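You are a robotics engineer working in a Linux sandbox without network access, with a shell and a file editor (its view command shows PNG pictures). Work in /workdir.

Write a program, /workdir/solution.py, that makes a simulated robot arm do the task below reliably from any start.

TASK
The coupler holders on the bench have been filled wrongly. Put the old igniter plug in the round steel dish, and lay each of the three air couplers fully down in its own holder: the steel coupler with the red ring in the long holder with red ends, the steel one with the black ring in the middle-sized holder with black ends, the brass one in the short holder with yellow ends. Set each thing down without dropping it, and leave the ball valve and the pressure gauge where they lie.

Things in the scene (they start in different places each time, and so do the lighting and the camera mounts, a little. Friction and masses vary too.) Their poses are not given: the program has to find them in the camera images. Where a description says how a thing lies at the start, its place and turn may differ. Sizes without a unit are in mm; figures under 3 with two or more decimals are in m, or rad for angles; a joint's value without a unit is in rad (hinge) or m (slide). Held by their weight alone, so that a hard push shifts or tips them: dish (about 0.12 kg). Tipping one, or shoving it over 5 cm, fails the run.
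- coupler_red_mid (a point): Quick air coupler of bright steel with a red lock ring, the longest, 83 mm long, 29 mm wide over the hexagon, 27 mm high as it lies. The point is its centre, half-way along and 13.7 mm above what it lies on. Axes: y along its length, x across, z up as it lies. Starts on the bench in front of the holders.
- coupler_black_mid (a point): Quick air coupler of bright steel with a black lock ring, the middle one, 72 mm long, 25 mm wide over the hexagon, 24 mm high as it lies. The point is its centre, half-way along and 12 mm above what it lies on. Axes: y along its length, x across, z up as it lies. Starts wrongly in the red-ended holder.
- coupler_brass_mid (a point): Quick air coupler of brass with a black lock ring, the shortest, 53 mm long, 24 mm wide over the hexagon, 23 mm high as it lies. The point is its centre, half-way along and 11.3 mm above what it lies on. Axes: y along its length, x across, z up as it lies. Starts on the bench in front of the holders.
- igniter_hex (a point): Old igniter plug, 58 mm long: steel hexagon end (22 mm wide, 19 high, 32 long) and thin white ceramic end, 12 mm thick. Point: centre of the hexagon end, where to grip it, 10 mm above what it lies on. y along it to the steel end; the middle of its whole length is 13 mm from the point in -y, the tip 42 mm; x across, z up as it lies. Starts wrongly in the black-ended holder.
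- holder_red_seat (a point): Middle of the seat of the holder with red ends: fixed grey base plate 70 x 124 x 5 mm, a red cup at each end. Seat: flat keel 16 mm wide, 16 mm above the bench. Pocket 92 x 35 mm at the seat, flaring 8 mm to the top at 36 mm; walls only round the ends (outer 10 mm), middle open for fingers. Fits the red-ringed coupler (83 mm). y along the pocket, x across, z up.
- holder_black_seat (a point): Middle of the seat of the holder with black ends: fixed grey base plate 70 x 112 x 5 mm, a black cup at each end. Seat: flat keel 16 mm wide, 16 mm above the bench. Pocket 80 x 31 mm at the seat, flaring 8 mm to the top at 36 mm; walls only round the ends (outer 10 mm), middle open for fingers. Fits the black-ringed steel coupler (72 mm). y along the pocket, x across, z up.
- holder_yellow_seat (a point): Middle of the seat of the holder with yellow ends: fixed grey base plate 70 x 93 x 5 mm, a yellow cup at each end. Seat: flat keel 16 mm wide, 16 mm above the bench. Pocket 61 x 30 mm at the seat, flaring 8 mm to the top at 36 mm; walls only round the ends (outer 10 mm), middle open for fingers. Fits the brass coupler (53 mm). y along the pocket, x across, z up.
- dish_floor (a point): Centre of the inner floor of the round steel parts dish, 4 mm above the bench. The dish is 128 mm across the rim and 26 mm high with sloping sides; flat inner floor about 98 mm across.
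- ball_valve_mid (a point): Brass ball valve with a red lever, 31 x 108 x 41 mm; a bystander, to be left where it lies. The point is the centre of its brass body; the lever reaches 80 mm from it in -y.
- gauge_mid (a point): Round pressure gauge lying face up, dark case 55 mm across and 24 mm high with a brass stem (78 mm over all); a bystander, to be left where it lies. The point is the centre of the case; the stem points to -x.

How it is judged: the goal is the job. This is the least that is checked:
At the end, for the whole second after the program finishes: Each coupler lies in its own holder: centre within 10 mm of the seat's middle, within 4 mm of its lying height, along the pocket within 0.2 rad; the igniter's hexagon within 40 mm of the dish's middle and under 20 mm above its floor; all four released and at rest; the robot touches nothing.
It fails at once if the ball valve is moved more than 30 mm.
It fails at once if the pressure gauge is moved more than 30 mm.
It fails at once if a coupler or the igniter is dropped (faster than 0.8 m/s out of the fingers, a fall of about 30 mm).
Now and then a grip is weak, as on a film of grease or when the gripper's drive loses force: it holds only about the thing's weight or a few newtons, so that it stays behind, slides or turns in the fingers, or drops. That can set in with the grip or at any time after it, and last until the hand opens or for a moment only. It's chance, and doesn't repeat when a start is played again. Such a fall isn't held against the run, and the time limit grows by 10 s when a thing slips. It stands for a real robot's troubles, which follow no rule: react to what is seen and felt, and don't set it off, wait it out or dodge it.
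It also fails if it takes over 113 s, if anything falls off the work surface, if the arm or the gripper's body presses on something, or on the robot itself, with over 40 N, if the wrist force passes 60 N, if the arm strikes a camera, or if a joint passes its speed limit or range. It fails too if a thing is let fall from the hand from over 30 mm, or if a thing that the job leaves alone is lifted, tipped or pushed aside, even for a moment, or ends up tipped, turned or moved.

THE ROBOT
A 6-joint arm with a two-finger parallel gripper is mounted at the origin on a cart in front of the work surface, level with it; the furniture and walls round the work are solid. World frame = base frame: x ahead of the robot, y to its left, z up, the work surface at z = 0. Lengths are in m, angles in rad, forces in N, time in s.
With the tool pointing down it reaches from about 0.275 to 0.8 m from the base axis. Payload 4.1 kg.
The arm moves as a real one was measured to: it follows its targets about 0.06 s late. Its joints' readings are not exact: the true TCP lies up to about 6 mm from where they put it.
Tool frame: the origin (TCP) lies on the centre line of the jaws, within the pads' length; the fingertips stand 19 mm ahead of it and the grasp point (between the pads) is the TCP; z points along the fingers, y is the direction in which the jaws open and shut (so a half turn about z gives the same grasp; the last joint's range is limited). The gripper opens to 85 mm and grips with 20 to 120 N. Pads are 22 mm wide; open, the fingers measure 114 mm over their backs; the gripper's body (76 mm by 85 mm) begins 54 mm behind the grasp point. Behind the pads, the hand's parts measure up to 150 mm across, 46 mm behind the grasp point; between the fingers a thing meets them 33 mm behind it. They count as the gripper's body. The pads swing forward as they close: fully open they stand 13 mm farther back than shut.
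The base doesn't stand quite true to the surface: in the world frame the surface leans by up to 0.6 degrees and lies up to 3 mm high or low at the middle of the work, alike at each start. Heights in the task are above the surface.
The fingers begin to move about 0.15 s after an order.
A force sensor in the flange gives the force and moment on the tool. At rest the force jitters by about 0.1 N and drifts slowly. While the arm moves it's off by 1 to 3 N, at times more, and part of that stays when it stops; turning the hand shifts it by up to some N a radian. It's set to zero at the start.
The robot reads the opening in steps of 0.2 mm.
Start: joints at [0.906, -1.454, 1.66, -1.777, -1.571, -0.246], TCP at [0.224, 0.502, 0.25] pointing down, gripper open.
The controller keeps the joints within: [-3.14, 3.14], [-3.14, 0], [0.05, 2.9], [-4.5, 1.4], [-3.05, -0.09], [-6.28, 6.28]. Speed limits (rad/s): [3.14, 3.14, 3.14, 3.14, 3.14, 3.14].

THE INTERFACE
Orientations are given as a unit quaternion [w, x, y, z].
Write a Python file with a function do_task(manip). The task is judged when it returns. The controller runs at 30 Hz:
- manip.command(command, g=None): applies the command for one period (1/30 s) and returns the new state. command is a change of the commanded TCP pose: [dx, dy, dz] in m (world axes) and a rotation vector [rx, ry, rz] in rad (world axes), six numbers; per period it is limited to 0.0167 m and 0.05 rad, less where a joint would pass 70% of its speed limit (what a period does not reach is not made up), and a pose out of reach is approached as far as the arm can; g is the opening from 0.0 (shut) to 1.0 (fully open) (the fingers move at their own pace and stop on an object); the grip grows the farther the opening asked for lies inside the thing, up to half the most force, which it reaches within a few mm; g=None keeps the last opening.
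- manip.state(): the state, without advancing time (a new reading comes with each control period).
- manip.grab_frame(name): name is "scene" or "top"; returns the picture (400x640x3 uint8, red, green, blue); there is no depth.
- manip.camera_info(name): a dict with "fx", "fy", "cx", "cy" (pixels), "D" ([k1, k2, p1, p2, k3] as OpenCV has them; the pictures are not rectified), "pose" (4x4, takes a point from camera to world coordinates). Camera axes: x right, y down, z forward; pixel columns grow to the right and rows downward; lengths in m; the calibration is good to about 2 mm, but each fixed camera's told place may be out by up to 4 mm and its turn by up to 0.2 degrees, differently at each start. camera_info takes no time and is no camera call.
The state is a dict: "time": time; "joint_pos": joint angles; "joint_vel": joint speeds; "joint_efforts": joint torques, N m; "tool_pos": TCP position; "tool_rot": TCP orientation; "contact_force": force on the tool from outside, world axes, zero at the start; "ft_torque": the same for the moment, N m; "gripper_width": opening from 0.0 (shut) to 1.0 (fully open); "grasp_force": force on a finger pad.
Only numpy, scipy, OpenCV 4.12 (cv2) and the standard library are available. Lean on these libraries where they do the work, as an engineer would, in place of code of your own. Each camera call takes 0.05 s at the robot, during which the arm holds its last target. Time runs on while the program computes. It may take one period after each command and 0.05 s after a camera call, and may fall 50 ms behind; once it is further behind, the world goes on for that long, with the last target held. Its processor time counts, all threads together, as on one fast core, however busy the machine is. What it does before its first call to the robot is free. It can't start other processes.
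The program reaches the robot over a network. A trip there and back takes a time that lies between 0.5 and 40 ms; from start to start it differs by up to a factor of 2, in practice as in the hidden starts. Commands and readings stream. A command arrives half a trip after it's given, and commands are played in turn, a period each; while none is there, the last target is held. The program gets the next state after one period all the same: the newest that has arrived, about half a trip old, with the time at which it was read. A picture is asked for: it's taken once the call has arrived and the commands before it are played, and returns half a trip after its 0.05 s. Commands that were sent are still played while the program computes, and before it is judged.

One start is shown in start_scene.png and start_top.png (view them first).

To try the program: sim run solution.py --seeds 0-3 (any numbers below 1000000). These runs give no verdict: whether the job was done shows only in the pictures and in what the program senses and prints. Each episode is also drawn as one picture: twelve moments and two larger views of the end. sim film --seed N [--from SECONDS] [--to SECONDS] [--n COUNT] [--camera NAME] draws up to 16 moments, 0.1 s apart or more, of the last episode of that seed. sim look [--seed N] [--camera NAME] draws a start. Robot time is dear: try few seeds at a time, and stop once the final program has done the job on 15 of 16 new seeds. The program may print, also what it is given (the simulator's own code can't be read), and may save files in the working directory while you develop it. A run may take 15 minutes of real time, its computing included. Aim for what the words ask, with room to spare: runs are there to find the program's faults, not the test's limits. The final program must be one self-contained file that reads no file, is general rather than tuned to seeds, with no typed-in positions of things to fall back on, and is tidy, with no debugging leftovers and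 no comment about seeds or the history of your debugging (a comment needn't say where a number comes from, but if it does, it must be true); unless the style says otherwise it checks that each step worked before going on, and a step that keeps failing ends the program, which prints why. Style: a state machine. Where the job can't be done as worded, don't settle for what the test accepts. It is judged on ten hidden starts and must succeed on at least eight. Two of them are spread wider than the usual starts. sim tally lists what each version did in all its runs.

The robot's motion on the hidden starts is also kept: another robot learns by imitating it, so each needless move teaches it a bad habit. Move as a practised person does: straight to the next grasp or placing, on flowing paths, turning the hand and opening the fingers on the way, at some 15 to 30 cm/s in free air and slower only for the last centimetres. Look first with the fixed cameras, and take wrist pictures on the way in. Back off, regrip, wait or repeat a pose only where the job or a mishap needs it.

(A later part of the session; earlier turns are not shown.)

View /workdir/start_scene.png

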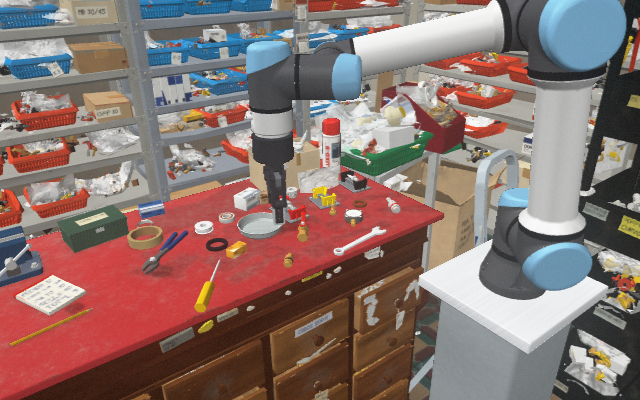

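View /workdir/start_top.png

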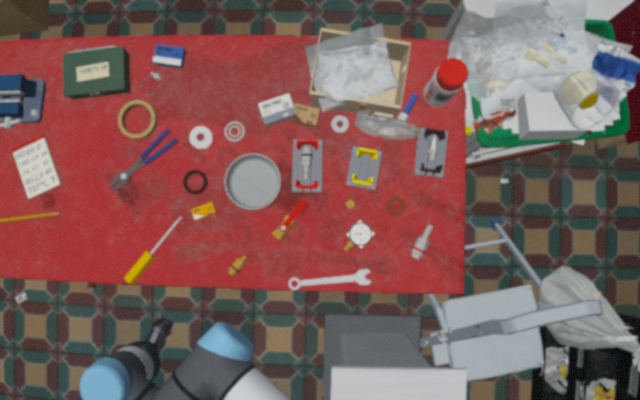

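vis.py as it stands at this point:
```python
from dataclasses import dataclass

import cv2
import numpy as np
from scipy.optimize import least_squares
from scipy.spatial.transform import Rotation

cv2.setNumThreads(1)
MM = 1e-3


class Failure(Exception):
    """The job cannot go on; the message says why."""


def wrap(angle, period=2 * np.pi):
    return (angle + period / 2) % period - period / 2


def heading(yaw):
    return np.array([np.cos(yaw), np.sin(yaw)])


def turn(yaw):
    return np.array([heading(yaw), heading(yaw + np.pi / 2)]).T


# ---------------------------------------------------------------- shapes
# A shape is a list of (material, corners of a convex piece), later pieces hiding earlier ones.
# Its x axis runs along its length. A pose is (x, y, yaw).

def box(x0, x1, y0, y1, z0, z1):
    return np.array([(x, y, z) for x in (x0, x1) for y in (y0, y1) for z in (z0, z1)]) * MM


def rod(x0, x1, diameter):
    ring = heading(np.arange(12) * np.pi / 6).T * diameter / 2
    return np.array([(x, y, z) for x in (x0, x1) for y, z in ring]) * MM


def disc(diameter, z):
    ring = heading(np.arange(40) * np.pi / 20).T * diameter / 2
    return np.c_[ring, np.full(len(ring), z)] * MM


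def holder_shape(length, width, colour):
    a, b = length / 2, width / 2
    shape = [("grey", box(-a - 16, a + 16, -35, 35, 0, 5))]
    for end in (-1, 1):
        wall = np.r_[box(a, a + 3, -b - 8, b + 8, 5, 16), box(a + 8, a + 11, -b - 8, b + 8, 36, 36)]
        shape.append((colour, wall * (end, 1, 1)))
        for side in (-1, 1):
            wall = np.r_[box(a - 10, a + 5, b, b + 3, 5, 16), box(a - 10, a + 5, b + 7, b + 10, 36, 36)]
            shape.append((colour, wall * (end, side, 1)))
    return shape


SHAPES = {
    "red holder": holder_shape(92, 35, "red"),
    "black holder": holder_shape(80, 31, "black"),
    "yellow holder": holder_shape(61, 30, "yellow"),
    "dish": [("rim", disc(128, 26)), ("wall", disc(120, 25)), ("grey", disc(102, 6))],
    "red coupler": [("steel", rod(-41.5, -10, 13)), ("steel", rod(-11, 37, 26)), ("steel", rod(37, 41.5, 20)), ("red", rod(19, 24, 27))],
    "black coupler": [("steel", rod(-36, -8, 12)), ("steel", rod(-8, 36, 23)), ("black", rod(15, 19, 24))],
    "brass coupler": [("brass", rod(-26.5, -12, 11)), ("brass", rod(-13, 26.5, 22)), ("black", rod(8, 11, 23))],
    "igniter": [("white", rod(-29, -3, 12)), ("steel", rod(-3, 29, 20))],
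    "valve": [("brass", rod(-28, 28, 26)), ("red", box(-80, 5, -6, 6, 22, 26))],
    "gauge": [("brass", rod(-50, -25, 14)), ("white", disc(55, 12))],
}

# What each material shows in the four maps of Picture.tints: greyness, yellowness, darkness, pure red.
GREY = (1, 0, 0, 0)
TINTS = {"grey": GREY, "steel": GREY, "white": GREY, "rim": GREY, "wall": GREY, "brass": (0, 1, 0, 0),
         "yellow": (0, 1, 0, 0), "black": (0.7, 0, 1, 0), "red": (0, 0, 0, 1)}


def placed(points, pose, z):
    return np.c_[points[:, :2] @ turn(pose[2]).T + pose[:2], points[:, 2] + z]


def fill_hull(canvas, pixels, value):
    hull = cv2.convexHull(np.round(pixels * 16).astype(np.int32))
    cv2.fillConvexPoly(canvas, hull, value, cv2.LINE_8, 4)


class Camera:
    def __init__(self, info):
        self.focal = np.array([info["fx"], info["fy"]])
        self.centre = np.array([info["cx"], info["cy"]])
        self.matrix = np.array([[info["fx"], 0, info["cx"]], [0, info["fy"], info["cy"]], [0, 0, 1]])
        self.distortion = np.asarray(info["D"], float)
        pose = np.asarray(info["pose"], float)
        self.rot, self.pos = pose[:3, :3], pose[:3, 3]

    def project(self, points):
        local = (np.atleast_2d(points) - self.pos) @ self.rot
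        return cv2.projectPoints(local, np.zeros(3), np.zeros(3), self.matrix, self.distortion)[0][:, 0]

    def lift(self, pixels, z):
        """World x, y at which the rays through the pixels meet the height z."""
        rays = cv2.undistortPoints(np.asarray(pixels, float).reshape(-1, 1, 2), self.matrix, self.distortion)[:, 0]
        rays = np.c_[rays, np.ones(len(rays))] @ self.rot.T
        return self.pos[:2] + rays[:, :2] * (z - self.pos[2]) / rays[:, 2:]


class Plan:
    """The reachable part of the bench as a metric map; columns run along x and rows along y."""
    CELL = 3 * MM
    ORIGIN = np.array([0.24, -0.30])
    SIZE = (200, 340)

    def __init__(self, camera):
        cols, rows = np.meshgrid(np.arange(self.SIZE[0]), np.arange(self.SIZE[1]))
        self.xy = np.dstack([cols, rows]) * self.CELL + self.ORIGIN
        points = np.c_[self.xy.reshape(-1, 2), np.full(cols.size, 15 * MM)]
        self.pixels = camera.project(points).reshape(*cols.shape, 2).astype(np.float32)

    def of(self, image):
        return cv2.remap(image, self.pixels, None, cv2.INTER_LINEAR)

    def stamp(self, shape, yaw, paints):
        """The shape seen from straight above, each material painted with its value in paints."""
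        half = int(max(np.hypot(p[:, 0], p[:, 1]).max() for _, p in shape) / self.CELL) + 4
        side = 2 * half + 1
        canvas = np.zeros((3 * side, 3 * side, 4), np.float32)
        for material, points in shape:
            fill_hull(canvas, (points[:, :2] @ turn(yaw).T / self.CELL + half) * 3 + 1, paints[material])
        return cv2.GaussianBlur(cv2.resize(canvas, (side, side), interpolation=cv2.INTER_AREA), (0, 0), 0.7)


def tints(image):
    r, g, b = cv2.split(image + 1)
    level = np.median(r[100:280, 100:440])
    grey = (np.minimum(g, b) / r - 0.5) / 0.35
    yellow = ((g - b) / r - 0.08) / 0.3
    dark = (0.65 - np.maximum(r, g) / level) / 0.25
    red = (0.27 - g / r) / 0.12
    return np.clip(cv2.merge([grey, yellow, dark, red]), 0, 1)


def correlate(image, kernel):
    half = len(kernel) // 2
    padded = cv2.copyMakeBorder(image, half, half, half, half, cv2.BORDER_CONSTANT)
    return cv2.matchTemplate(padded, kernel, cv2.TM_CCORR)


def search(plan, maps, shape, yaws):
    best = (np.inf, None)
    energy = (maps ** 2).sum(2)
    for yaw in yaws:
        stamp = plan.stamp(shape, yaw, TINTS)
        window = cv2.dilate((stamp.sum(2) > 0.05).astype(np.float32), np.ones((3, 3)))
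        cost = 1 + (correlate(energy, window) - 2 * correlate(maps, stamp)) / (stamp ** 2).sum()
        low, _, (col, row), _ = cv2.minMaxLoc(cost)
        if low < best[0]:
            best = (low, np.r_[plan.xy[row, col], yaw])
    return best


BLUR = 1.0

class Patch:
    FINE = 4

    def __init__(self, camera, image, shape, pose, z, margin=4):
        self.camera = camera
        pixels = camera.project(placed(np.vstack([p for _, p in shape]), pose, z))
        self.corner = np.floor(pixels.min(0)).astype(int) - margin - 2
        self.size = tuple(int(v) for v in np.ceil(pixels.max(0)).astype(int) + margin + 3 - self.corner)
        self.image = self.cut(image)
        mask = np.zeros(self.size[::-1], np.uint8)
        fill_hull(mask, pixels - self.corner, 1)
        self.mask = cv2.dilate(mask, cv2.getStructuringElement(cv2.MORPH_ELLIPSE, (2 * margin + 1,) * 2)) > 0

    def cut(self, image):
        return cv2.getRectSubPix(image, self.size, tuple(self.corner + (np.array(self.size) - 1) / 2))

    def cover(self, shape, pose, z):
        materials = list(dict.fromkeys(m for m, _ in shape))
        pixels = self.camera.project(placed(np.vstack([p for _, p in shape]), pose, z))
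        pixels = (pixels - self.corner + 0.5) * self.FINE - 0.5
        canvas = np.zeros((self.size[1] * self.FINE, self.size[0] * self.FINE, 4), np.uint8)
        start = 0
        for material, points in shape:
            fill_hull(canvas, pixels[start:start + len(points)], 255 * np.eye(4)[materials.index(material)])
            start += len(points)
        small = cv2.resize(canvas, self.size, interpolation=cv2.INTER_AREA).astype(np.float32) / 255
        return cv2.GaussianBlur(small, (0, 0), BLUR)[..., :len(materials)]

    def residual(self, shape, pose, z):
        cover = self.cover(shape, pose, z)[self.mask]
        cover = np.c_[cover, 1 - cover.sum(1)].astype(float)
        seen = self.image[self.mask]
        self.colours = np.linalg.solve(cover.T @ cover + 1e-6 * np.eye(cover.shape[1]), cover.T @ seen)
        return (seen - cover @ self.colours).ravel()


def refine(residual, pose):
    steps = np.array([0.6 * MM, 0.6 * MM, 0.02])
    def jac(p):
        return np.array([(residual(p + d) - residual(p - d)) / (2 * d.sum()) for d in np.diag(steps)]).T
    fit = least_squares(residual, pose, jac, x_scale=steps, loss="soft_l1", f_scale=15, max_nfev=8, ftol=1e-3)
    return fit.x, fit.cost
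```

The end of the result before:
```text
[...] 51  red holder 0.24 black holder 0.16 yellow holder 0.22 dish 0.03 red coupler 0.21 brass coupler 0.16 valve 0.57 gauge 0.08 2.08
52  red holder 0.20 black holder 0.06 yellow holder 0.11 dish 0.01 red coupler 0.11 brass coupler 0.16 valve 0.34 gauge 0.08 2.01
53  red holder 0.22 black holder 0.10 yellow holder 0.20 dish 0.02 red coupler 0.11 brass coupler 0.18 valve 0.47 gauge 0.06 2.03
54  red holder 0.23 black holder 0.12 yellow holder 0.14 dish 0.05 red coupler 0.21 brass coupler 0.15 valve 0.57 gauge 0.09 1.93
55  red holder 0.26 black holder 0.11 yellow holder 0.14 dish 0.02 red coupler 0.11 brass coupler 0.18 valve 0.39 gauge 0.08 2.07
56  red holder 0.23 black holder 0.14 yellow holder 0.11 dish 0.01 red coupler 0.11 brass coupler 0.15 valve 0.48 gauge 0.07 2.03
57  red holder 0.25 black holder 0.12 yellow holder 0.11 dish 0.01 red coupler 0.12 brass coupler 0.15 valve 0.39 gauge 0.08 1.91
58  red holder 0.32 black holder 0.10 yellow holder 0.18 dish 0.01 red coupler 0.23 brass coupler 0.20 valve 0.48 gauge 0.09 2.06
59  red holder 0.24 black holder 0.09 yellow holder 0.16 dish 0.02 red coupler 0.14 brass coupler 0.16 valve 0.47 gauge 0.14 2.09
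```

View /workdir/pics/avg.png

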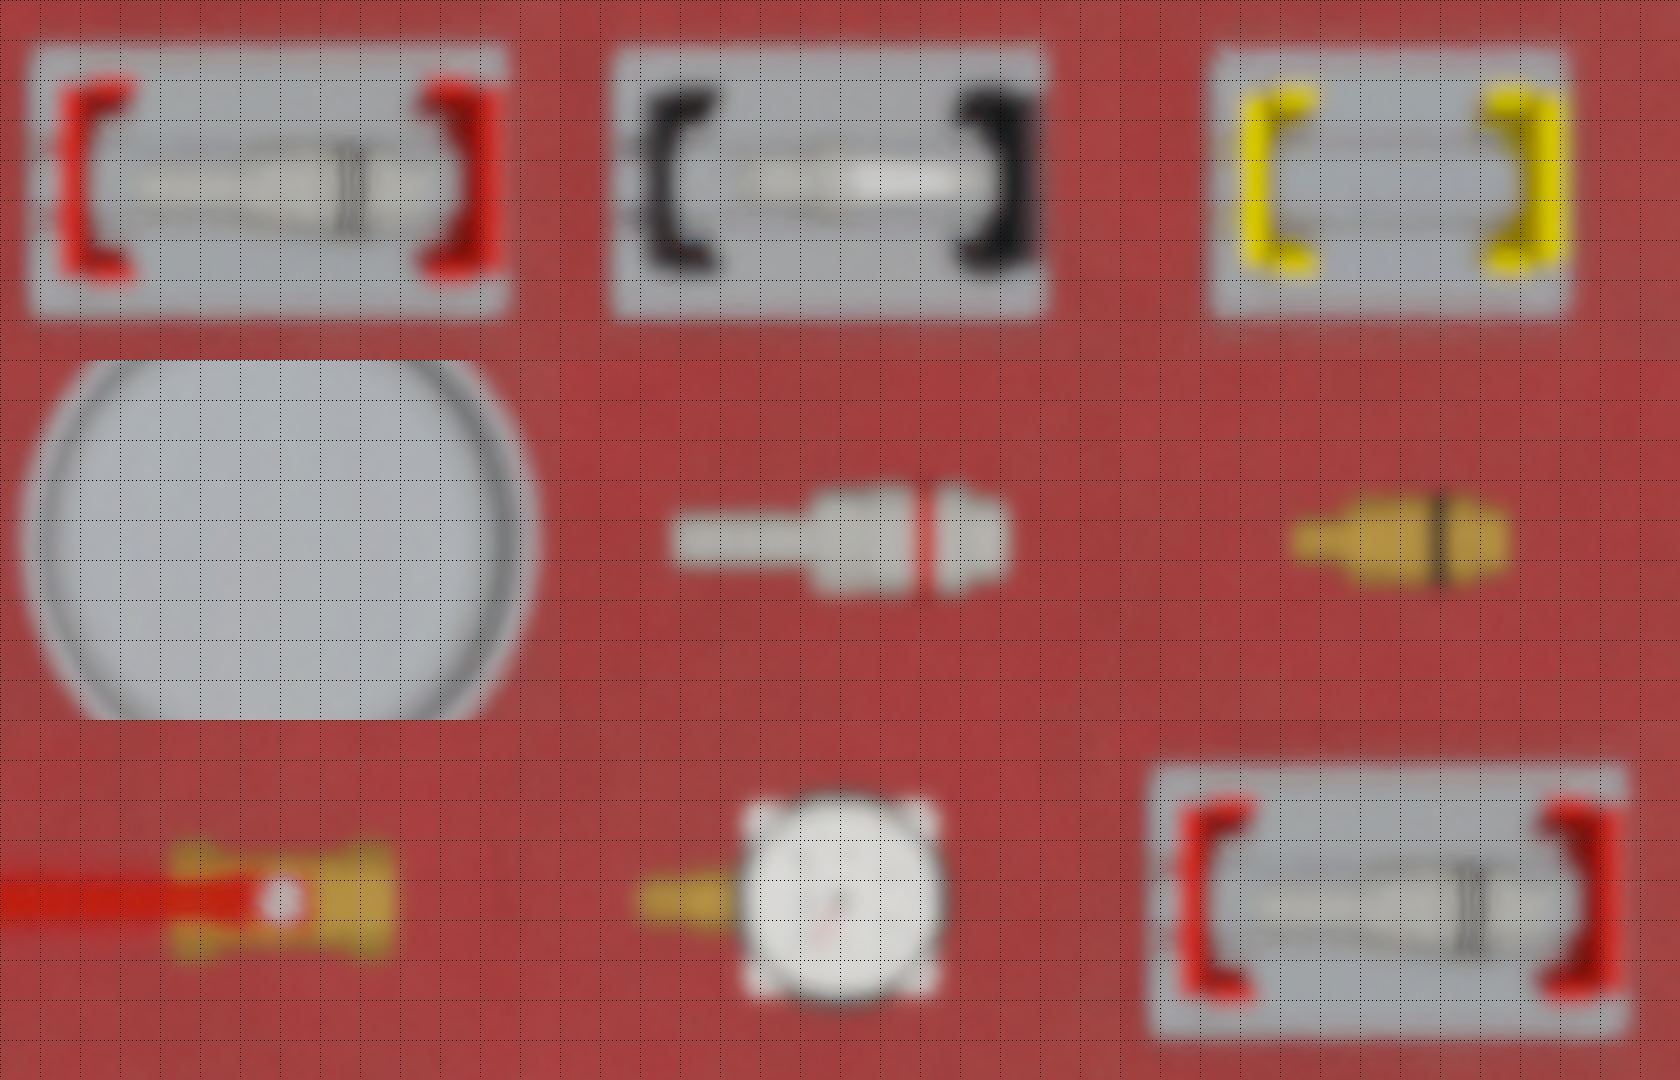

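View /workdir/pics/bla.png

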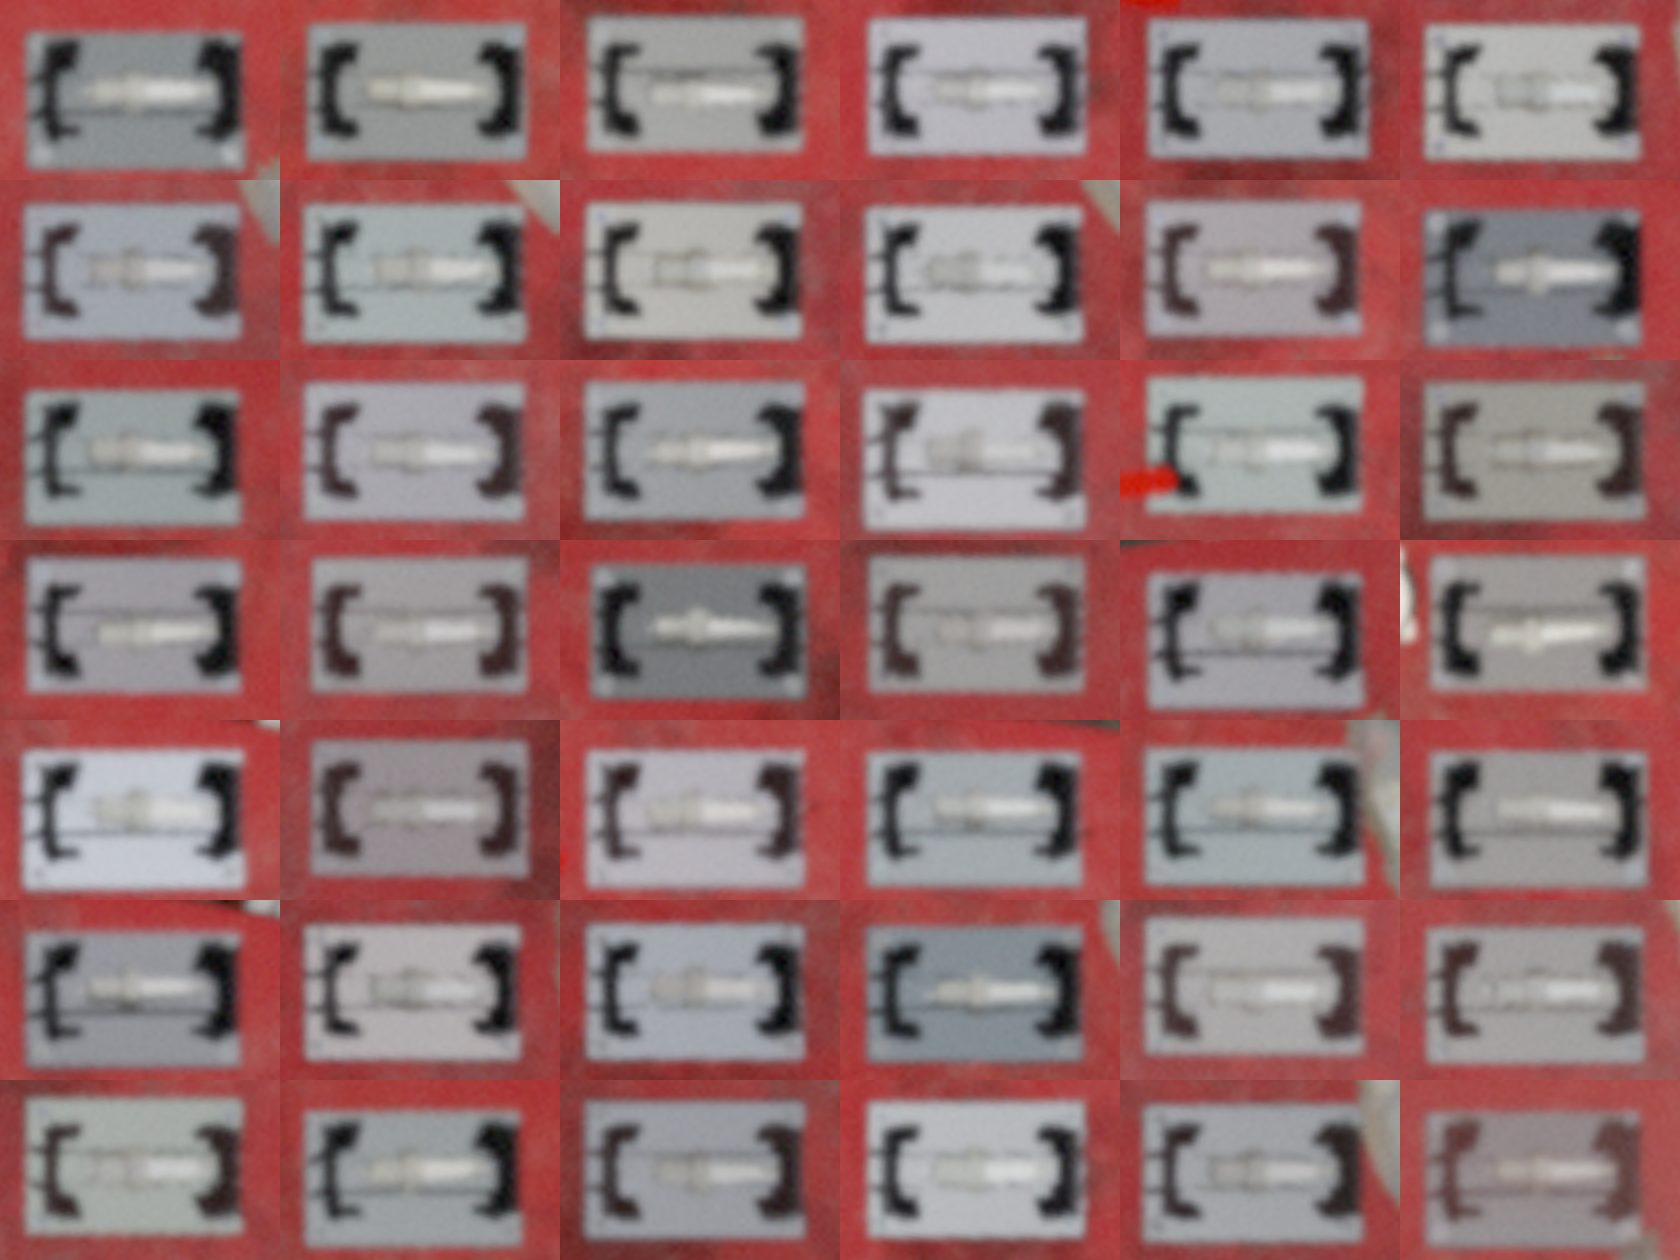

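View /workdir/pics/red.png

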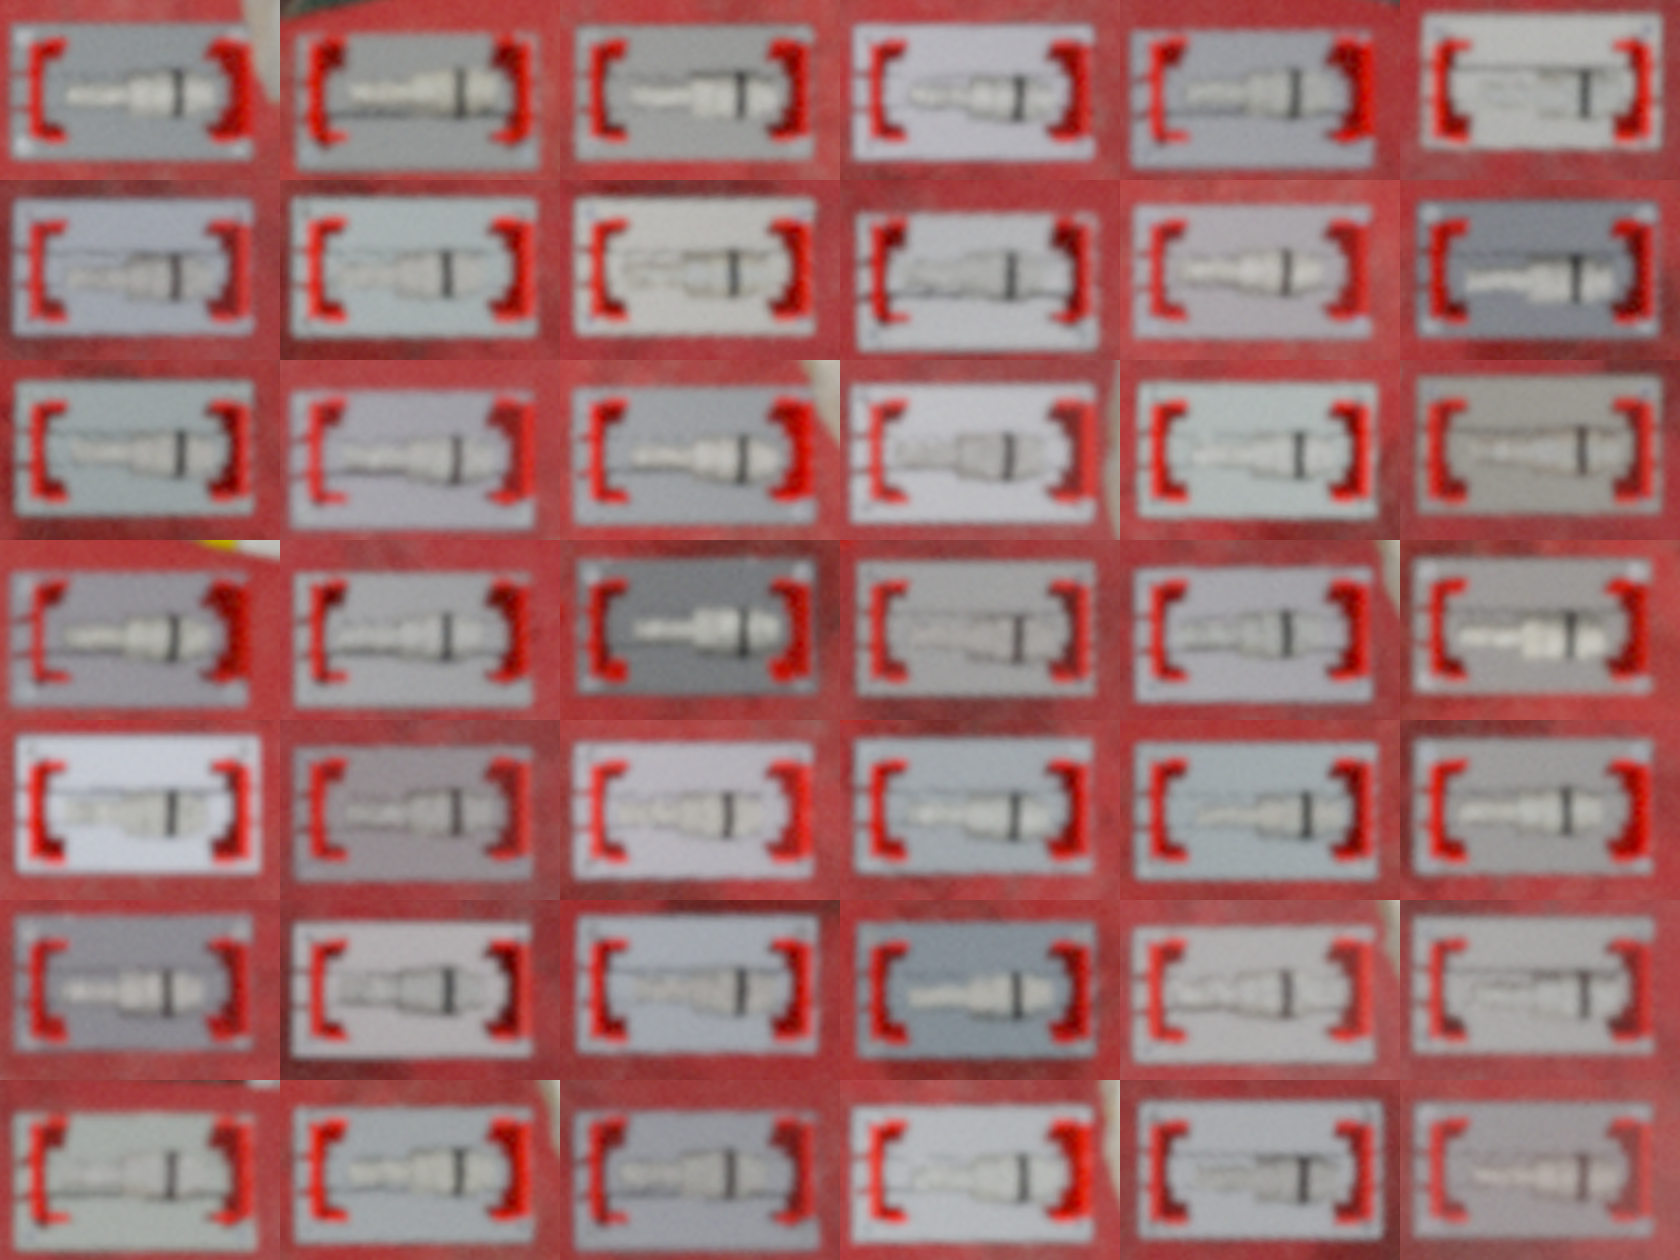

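```bash
cd /workdir; python3 - <<'E'
s=open('vis.py').read()
a=s.index('    "red coupler": [');b=s.index('    "valve"')
s=s[:a]+'''    "red coupler": [("steel", rod(-41.5, -7, 14)), ("steel", rod(-7.5, 32, 27)), ("steel", rod(32, 41.5, 21)), ("red", rod(19, 23.5, 27))],
    "black coupler": [("steel", rod(-36, -6, 12)), ("steel", rod(-6.5, 28, 23)), ("steel", rod(28, 36, 18)), ("black", rod(17, 20, 24))],
    "brass coupler": [("brass", rod(-26.5, -13, 11)), ("brass", rod(-13.5, 20, 21.5)), ("brass", rod(20, 26.5, 17)), ("black", rod(8.5, 11.5, 23))],
    "igniter": [("white", rod(-29, -3, 11)), ("steel", rod(-3, 29, 14)), ("steel", rod(3, 11, 20))],
'''+s[b:]
open('vis.py','w').write(s)
E
cat > arm.py <<'E'

DT = 1 / 30
def arch(start, goal, clear=0.075, top=0.125):
    reach = np.linalg.norm(goal[:2] - start[:2])
    along = (goal[:2] - start[:2]) / max(reach, 1e-9) * min(0.06, reach / 2)
    top = max(top, goal[2])
    t = np.linspace(0, 1, 40)[:, None]
    def line(a, b): return a + t * (b - a)
    def bend(a, b, c): return line(line(a, b), line(b, c))
    leave = np.r_[start[:2], max(start[2], clear)]
    arrive = np.r_[goal[:2], max(goal[2], clear)]
    up, down = np.r_[start[:2], max(top, start[2])], np.r_[goal[:2], top]
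    cut = (down - up) * min(0.5, 0.07 / max(reach, 1e-6))
    middle = np.vstack([bend(leave, up, up + cut), line(up + cut, down - cut), bend(down - cut, down, arrive)])
    share = np.r_[0, np.cumsum(np.linalg.norm(np.diff(middle, axis=0), axis=1))]
    share /= share[-1]
    share = np.r_[np.zeros(len(t)), share ** 2 * (3 - 2 * share), np.ones(len(t))]
    points = np.vstack([line(start[:3], leave), middle, line(arrive, goal[:3])])
    return np.c_[points, start[3] + share * (goal[3] - start[3])]

def timed(path, end_speed=0.0, speed=0.28, accel=0.7):
    steps = np.diff(path, axis=0)
    length = np.maximum(np.linalg.norm(steps[:, :3], axis=1), np.abs(steps[:, 3]) * speed / 1.2)
    path, length = path[np.r_[True, length > 1e-7]], length[length > 1e-7]
    s = np.r_[0, np.cumsum(length)]
    v = np.minimum(speed, np.sqrt(np.minimum(2 * accel * s, end_speed ** 2 + 2 * accel * (s[-1] - s))))
    t = np.r_[0, np.cumsum(2 * length / (v[1:] + v[:-1]))]
    ticks = np.linspace(0, t[-1], int(np.ceil(t[-1] / DT)) + 1)[1:]
    return np.array([np.interp(ticks, t, c) for c in path.T]).T

class Arm:
    def __init__(s, m):
        s.m=m; s.st=m.state(); s.cmd=s.pose(); s.log=[]; s.tag=''
    def pose(s):
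        R=Rotation.from_quat(s.st['tool_rot'],scalar_first=True).as_matrix()
        return np.r_[s.st['tool_pos'],np.arctan2(R[1,0],R[0,0])]
    def step(s,p=None,g=None):
        p=s.cmd if p is None else np.array(p); d=p-s.cmd
        s.st=s.m.command([*d[:3],0,0,d[3]],g); s.cmd=p; s.log.append((s.tag,p,s.st))
    def go(s,p,g=None,v=0):
        for q in timed(arch(s.cmd,np.array(p)),v): s.step(q,g)
    def wait(s,n,g=None):
        for _ in range(n): s.step(None,g)
    def down(s,z,v):
        f=[]
        while s.cmd[2]>z:
            s.step(s.cmd-[0,0,v*DT,0]); f.append(s.st['contact_force'][2])
            if len(f)>5 and f[-1]-np.median(f[-10:-2])>3:
                z=s.pose()[2]; s.step([*s.cmd[:2],z,s.cmd[3]]); return z
E
cat > exp.py <<'E'

def do_task(m):
    import pickle
    info={c:m.camera_info(c) for c in('top','scene')}
    cam=Camera(info['top']); plan=Plan(cam); A=Arm(m); pics=[]
    def snap(t):
        pics.append((t,m.grab_frame('top'),m.grab_frame('scene'),m.state())); return pics[-1][1].astype(np.float32)
    Z={'red coupler':.0137,'brass coupler':.0113}
    def find(im):
        o={}
        for n,z in Z.items():
            sh=SHAPES[n]; c,p=search(plan,plan.of(tints(im)),sh,np.arange(20)*np.pi/10)
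            for _ in range(2):
                P=Patch(cam,im,sh,p,z,3); p,cost=refine(lambda q:P.residual(sh,q,z),p)
            o[n]=p
        return o
    o=find(snap('start')); home=A.cmd.copy(); exp={}
    for n,p in o.items():
        gp=p[:2]+heading(p[2])*.006; yaw=wrap(p[2],np.pi)
        A.tag='go'; A.go([*gp,.034,yaw],.65,.015); A.tag='down'; z=A.down(0,.015); print(n,p,'touch',z)
        A.tag='close'
        for _ in range(6): A.step(A.cmd+[0,0,.001,0],0)
        A.wait(20); snap(n); zg=A.cmd[2]; print(A.st['gripper_width']*85,A.st['grasp_force'])
        dy=-np.sign(yaw)*np.pi/2
        A.tag='carry';A.go([*gp,zg+.008,yaw+dy],None,.015); A.tag='set'; print('set',A.down(zg-.005,.015),zg); A.wait(4); snap(n+'2'); A.tag='open'; A.wait(15,.55)
        exp[n]=np.r_[gp-heading(p[2]+dy)*.006,p[2]+dy]
    A.tag='go'
    for xy in([.6,-.03],[.6,.35]):
        A.go([*xy,.11,0]); A.wait(6); snap('hover')
    A.go(home); o2=find(snap('end'))
    for n in o:
        d=o2[n]-exp[n]; a0=heading(o[n][2]); a1=heading(exp[n][2]); n1=heading(exp[n][2]+np.pi/2)
        print(n,d,'e (seen - commanded)',np.linalg.solve([n1,a1-a0],[d[:2]@n1,d[:2]@a1])*1e3)
    pickle.dump((info,pics,A.log,o,o2,exp),open('data/e_%d.pkl'%int(cam.pos[0]*1e7),'wb')); print(int(cam.pos[0]*1e7))
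E
cat vis.py arm.py exp.py > e1.py; sim run e1.py --seeds 6 --film
```

```text
seed 6: ran (25.26 s, 0.92 s of it while the program computed)
  peaks (forces smoothed over 0.04 s; joint_speed as a share of its limit): {'wrist_N': 37.9, 'joint_speed': 0.38}
  printed:
    red coupler [0.41986033 0.19462894 5.25921045] touch 0.01447814865044007
    25.146662763466043 58.51582840550691
    set 0.020788352131003503 0.020478148650440075
    brass coupler [0.53540144 0.17961953 2.783938  ] touch 0.015448183330453606
    20.60403981264637 59.22890160349198
    set 0.02171204721336672 0.02144818333045361
    red coupler [-2.33962160e-03 -5.28304869e-03 -6.29220112e+00] e (seen - commanded) [ 0.47587932 -3.56913961]
    brass coupler [ 7.72275574e-05 -7.55529244e-03 -4.93824530e-02] e (seen - commanded) [ 1.02848972 -5.00995668]
    4320926
seed 6 drawn, picture: /workdir/pics/film_3_6.png
1 run
```

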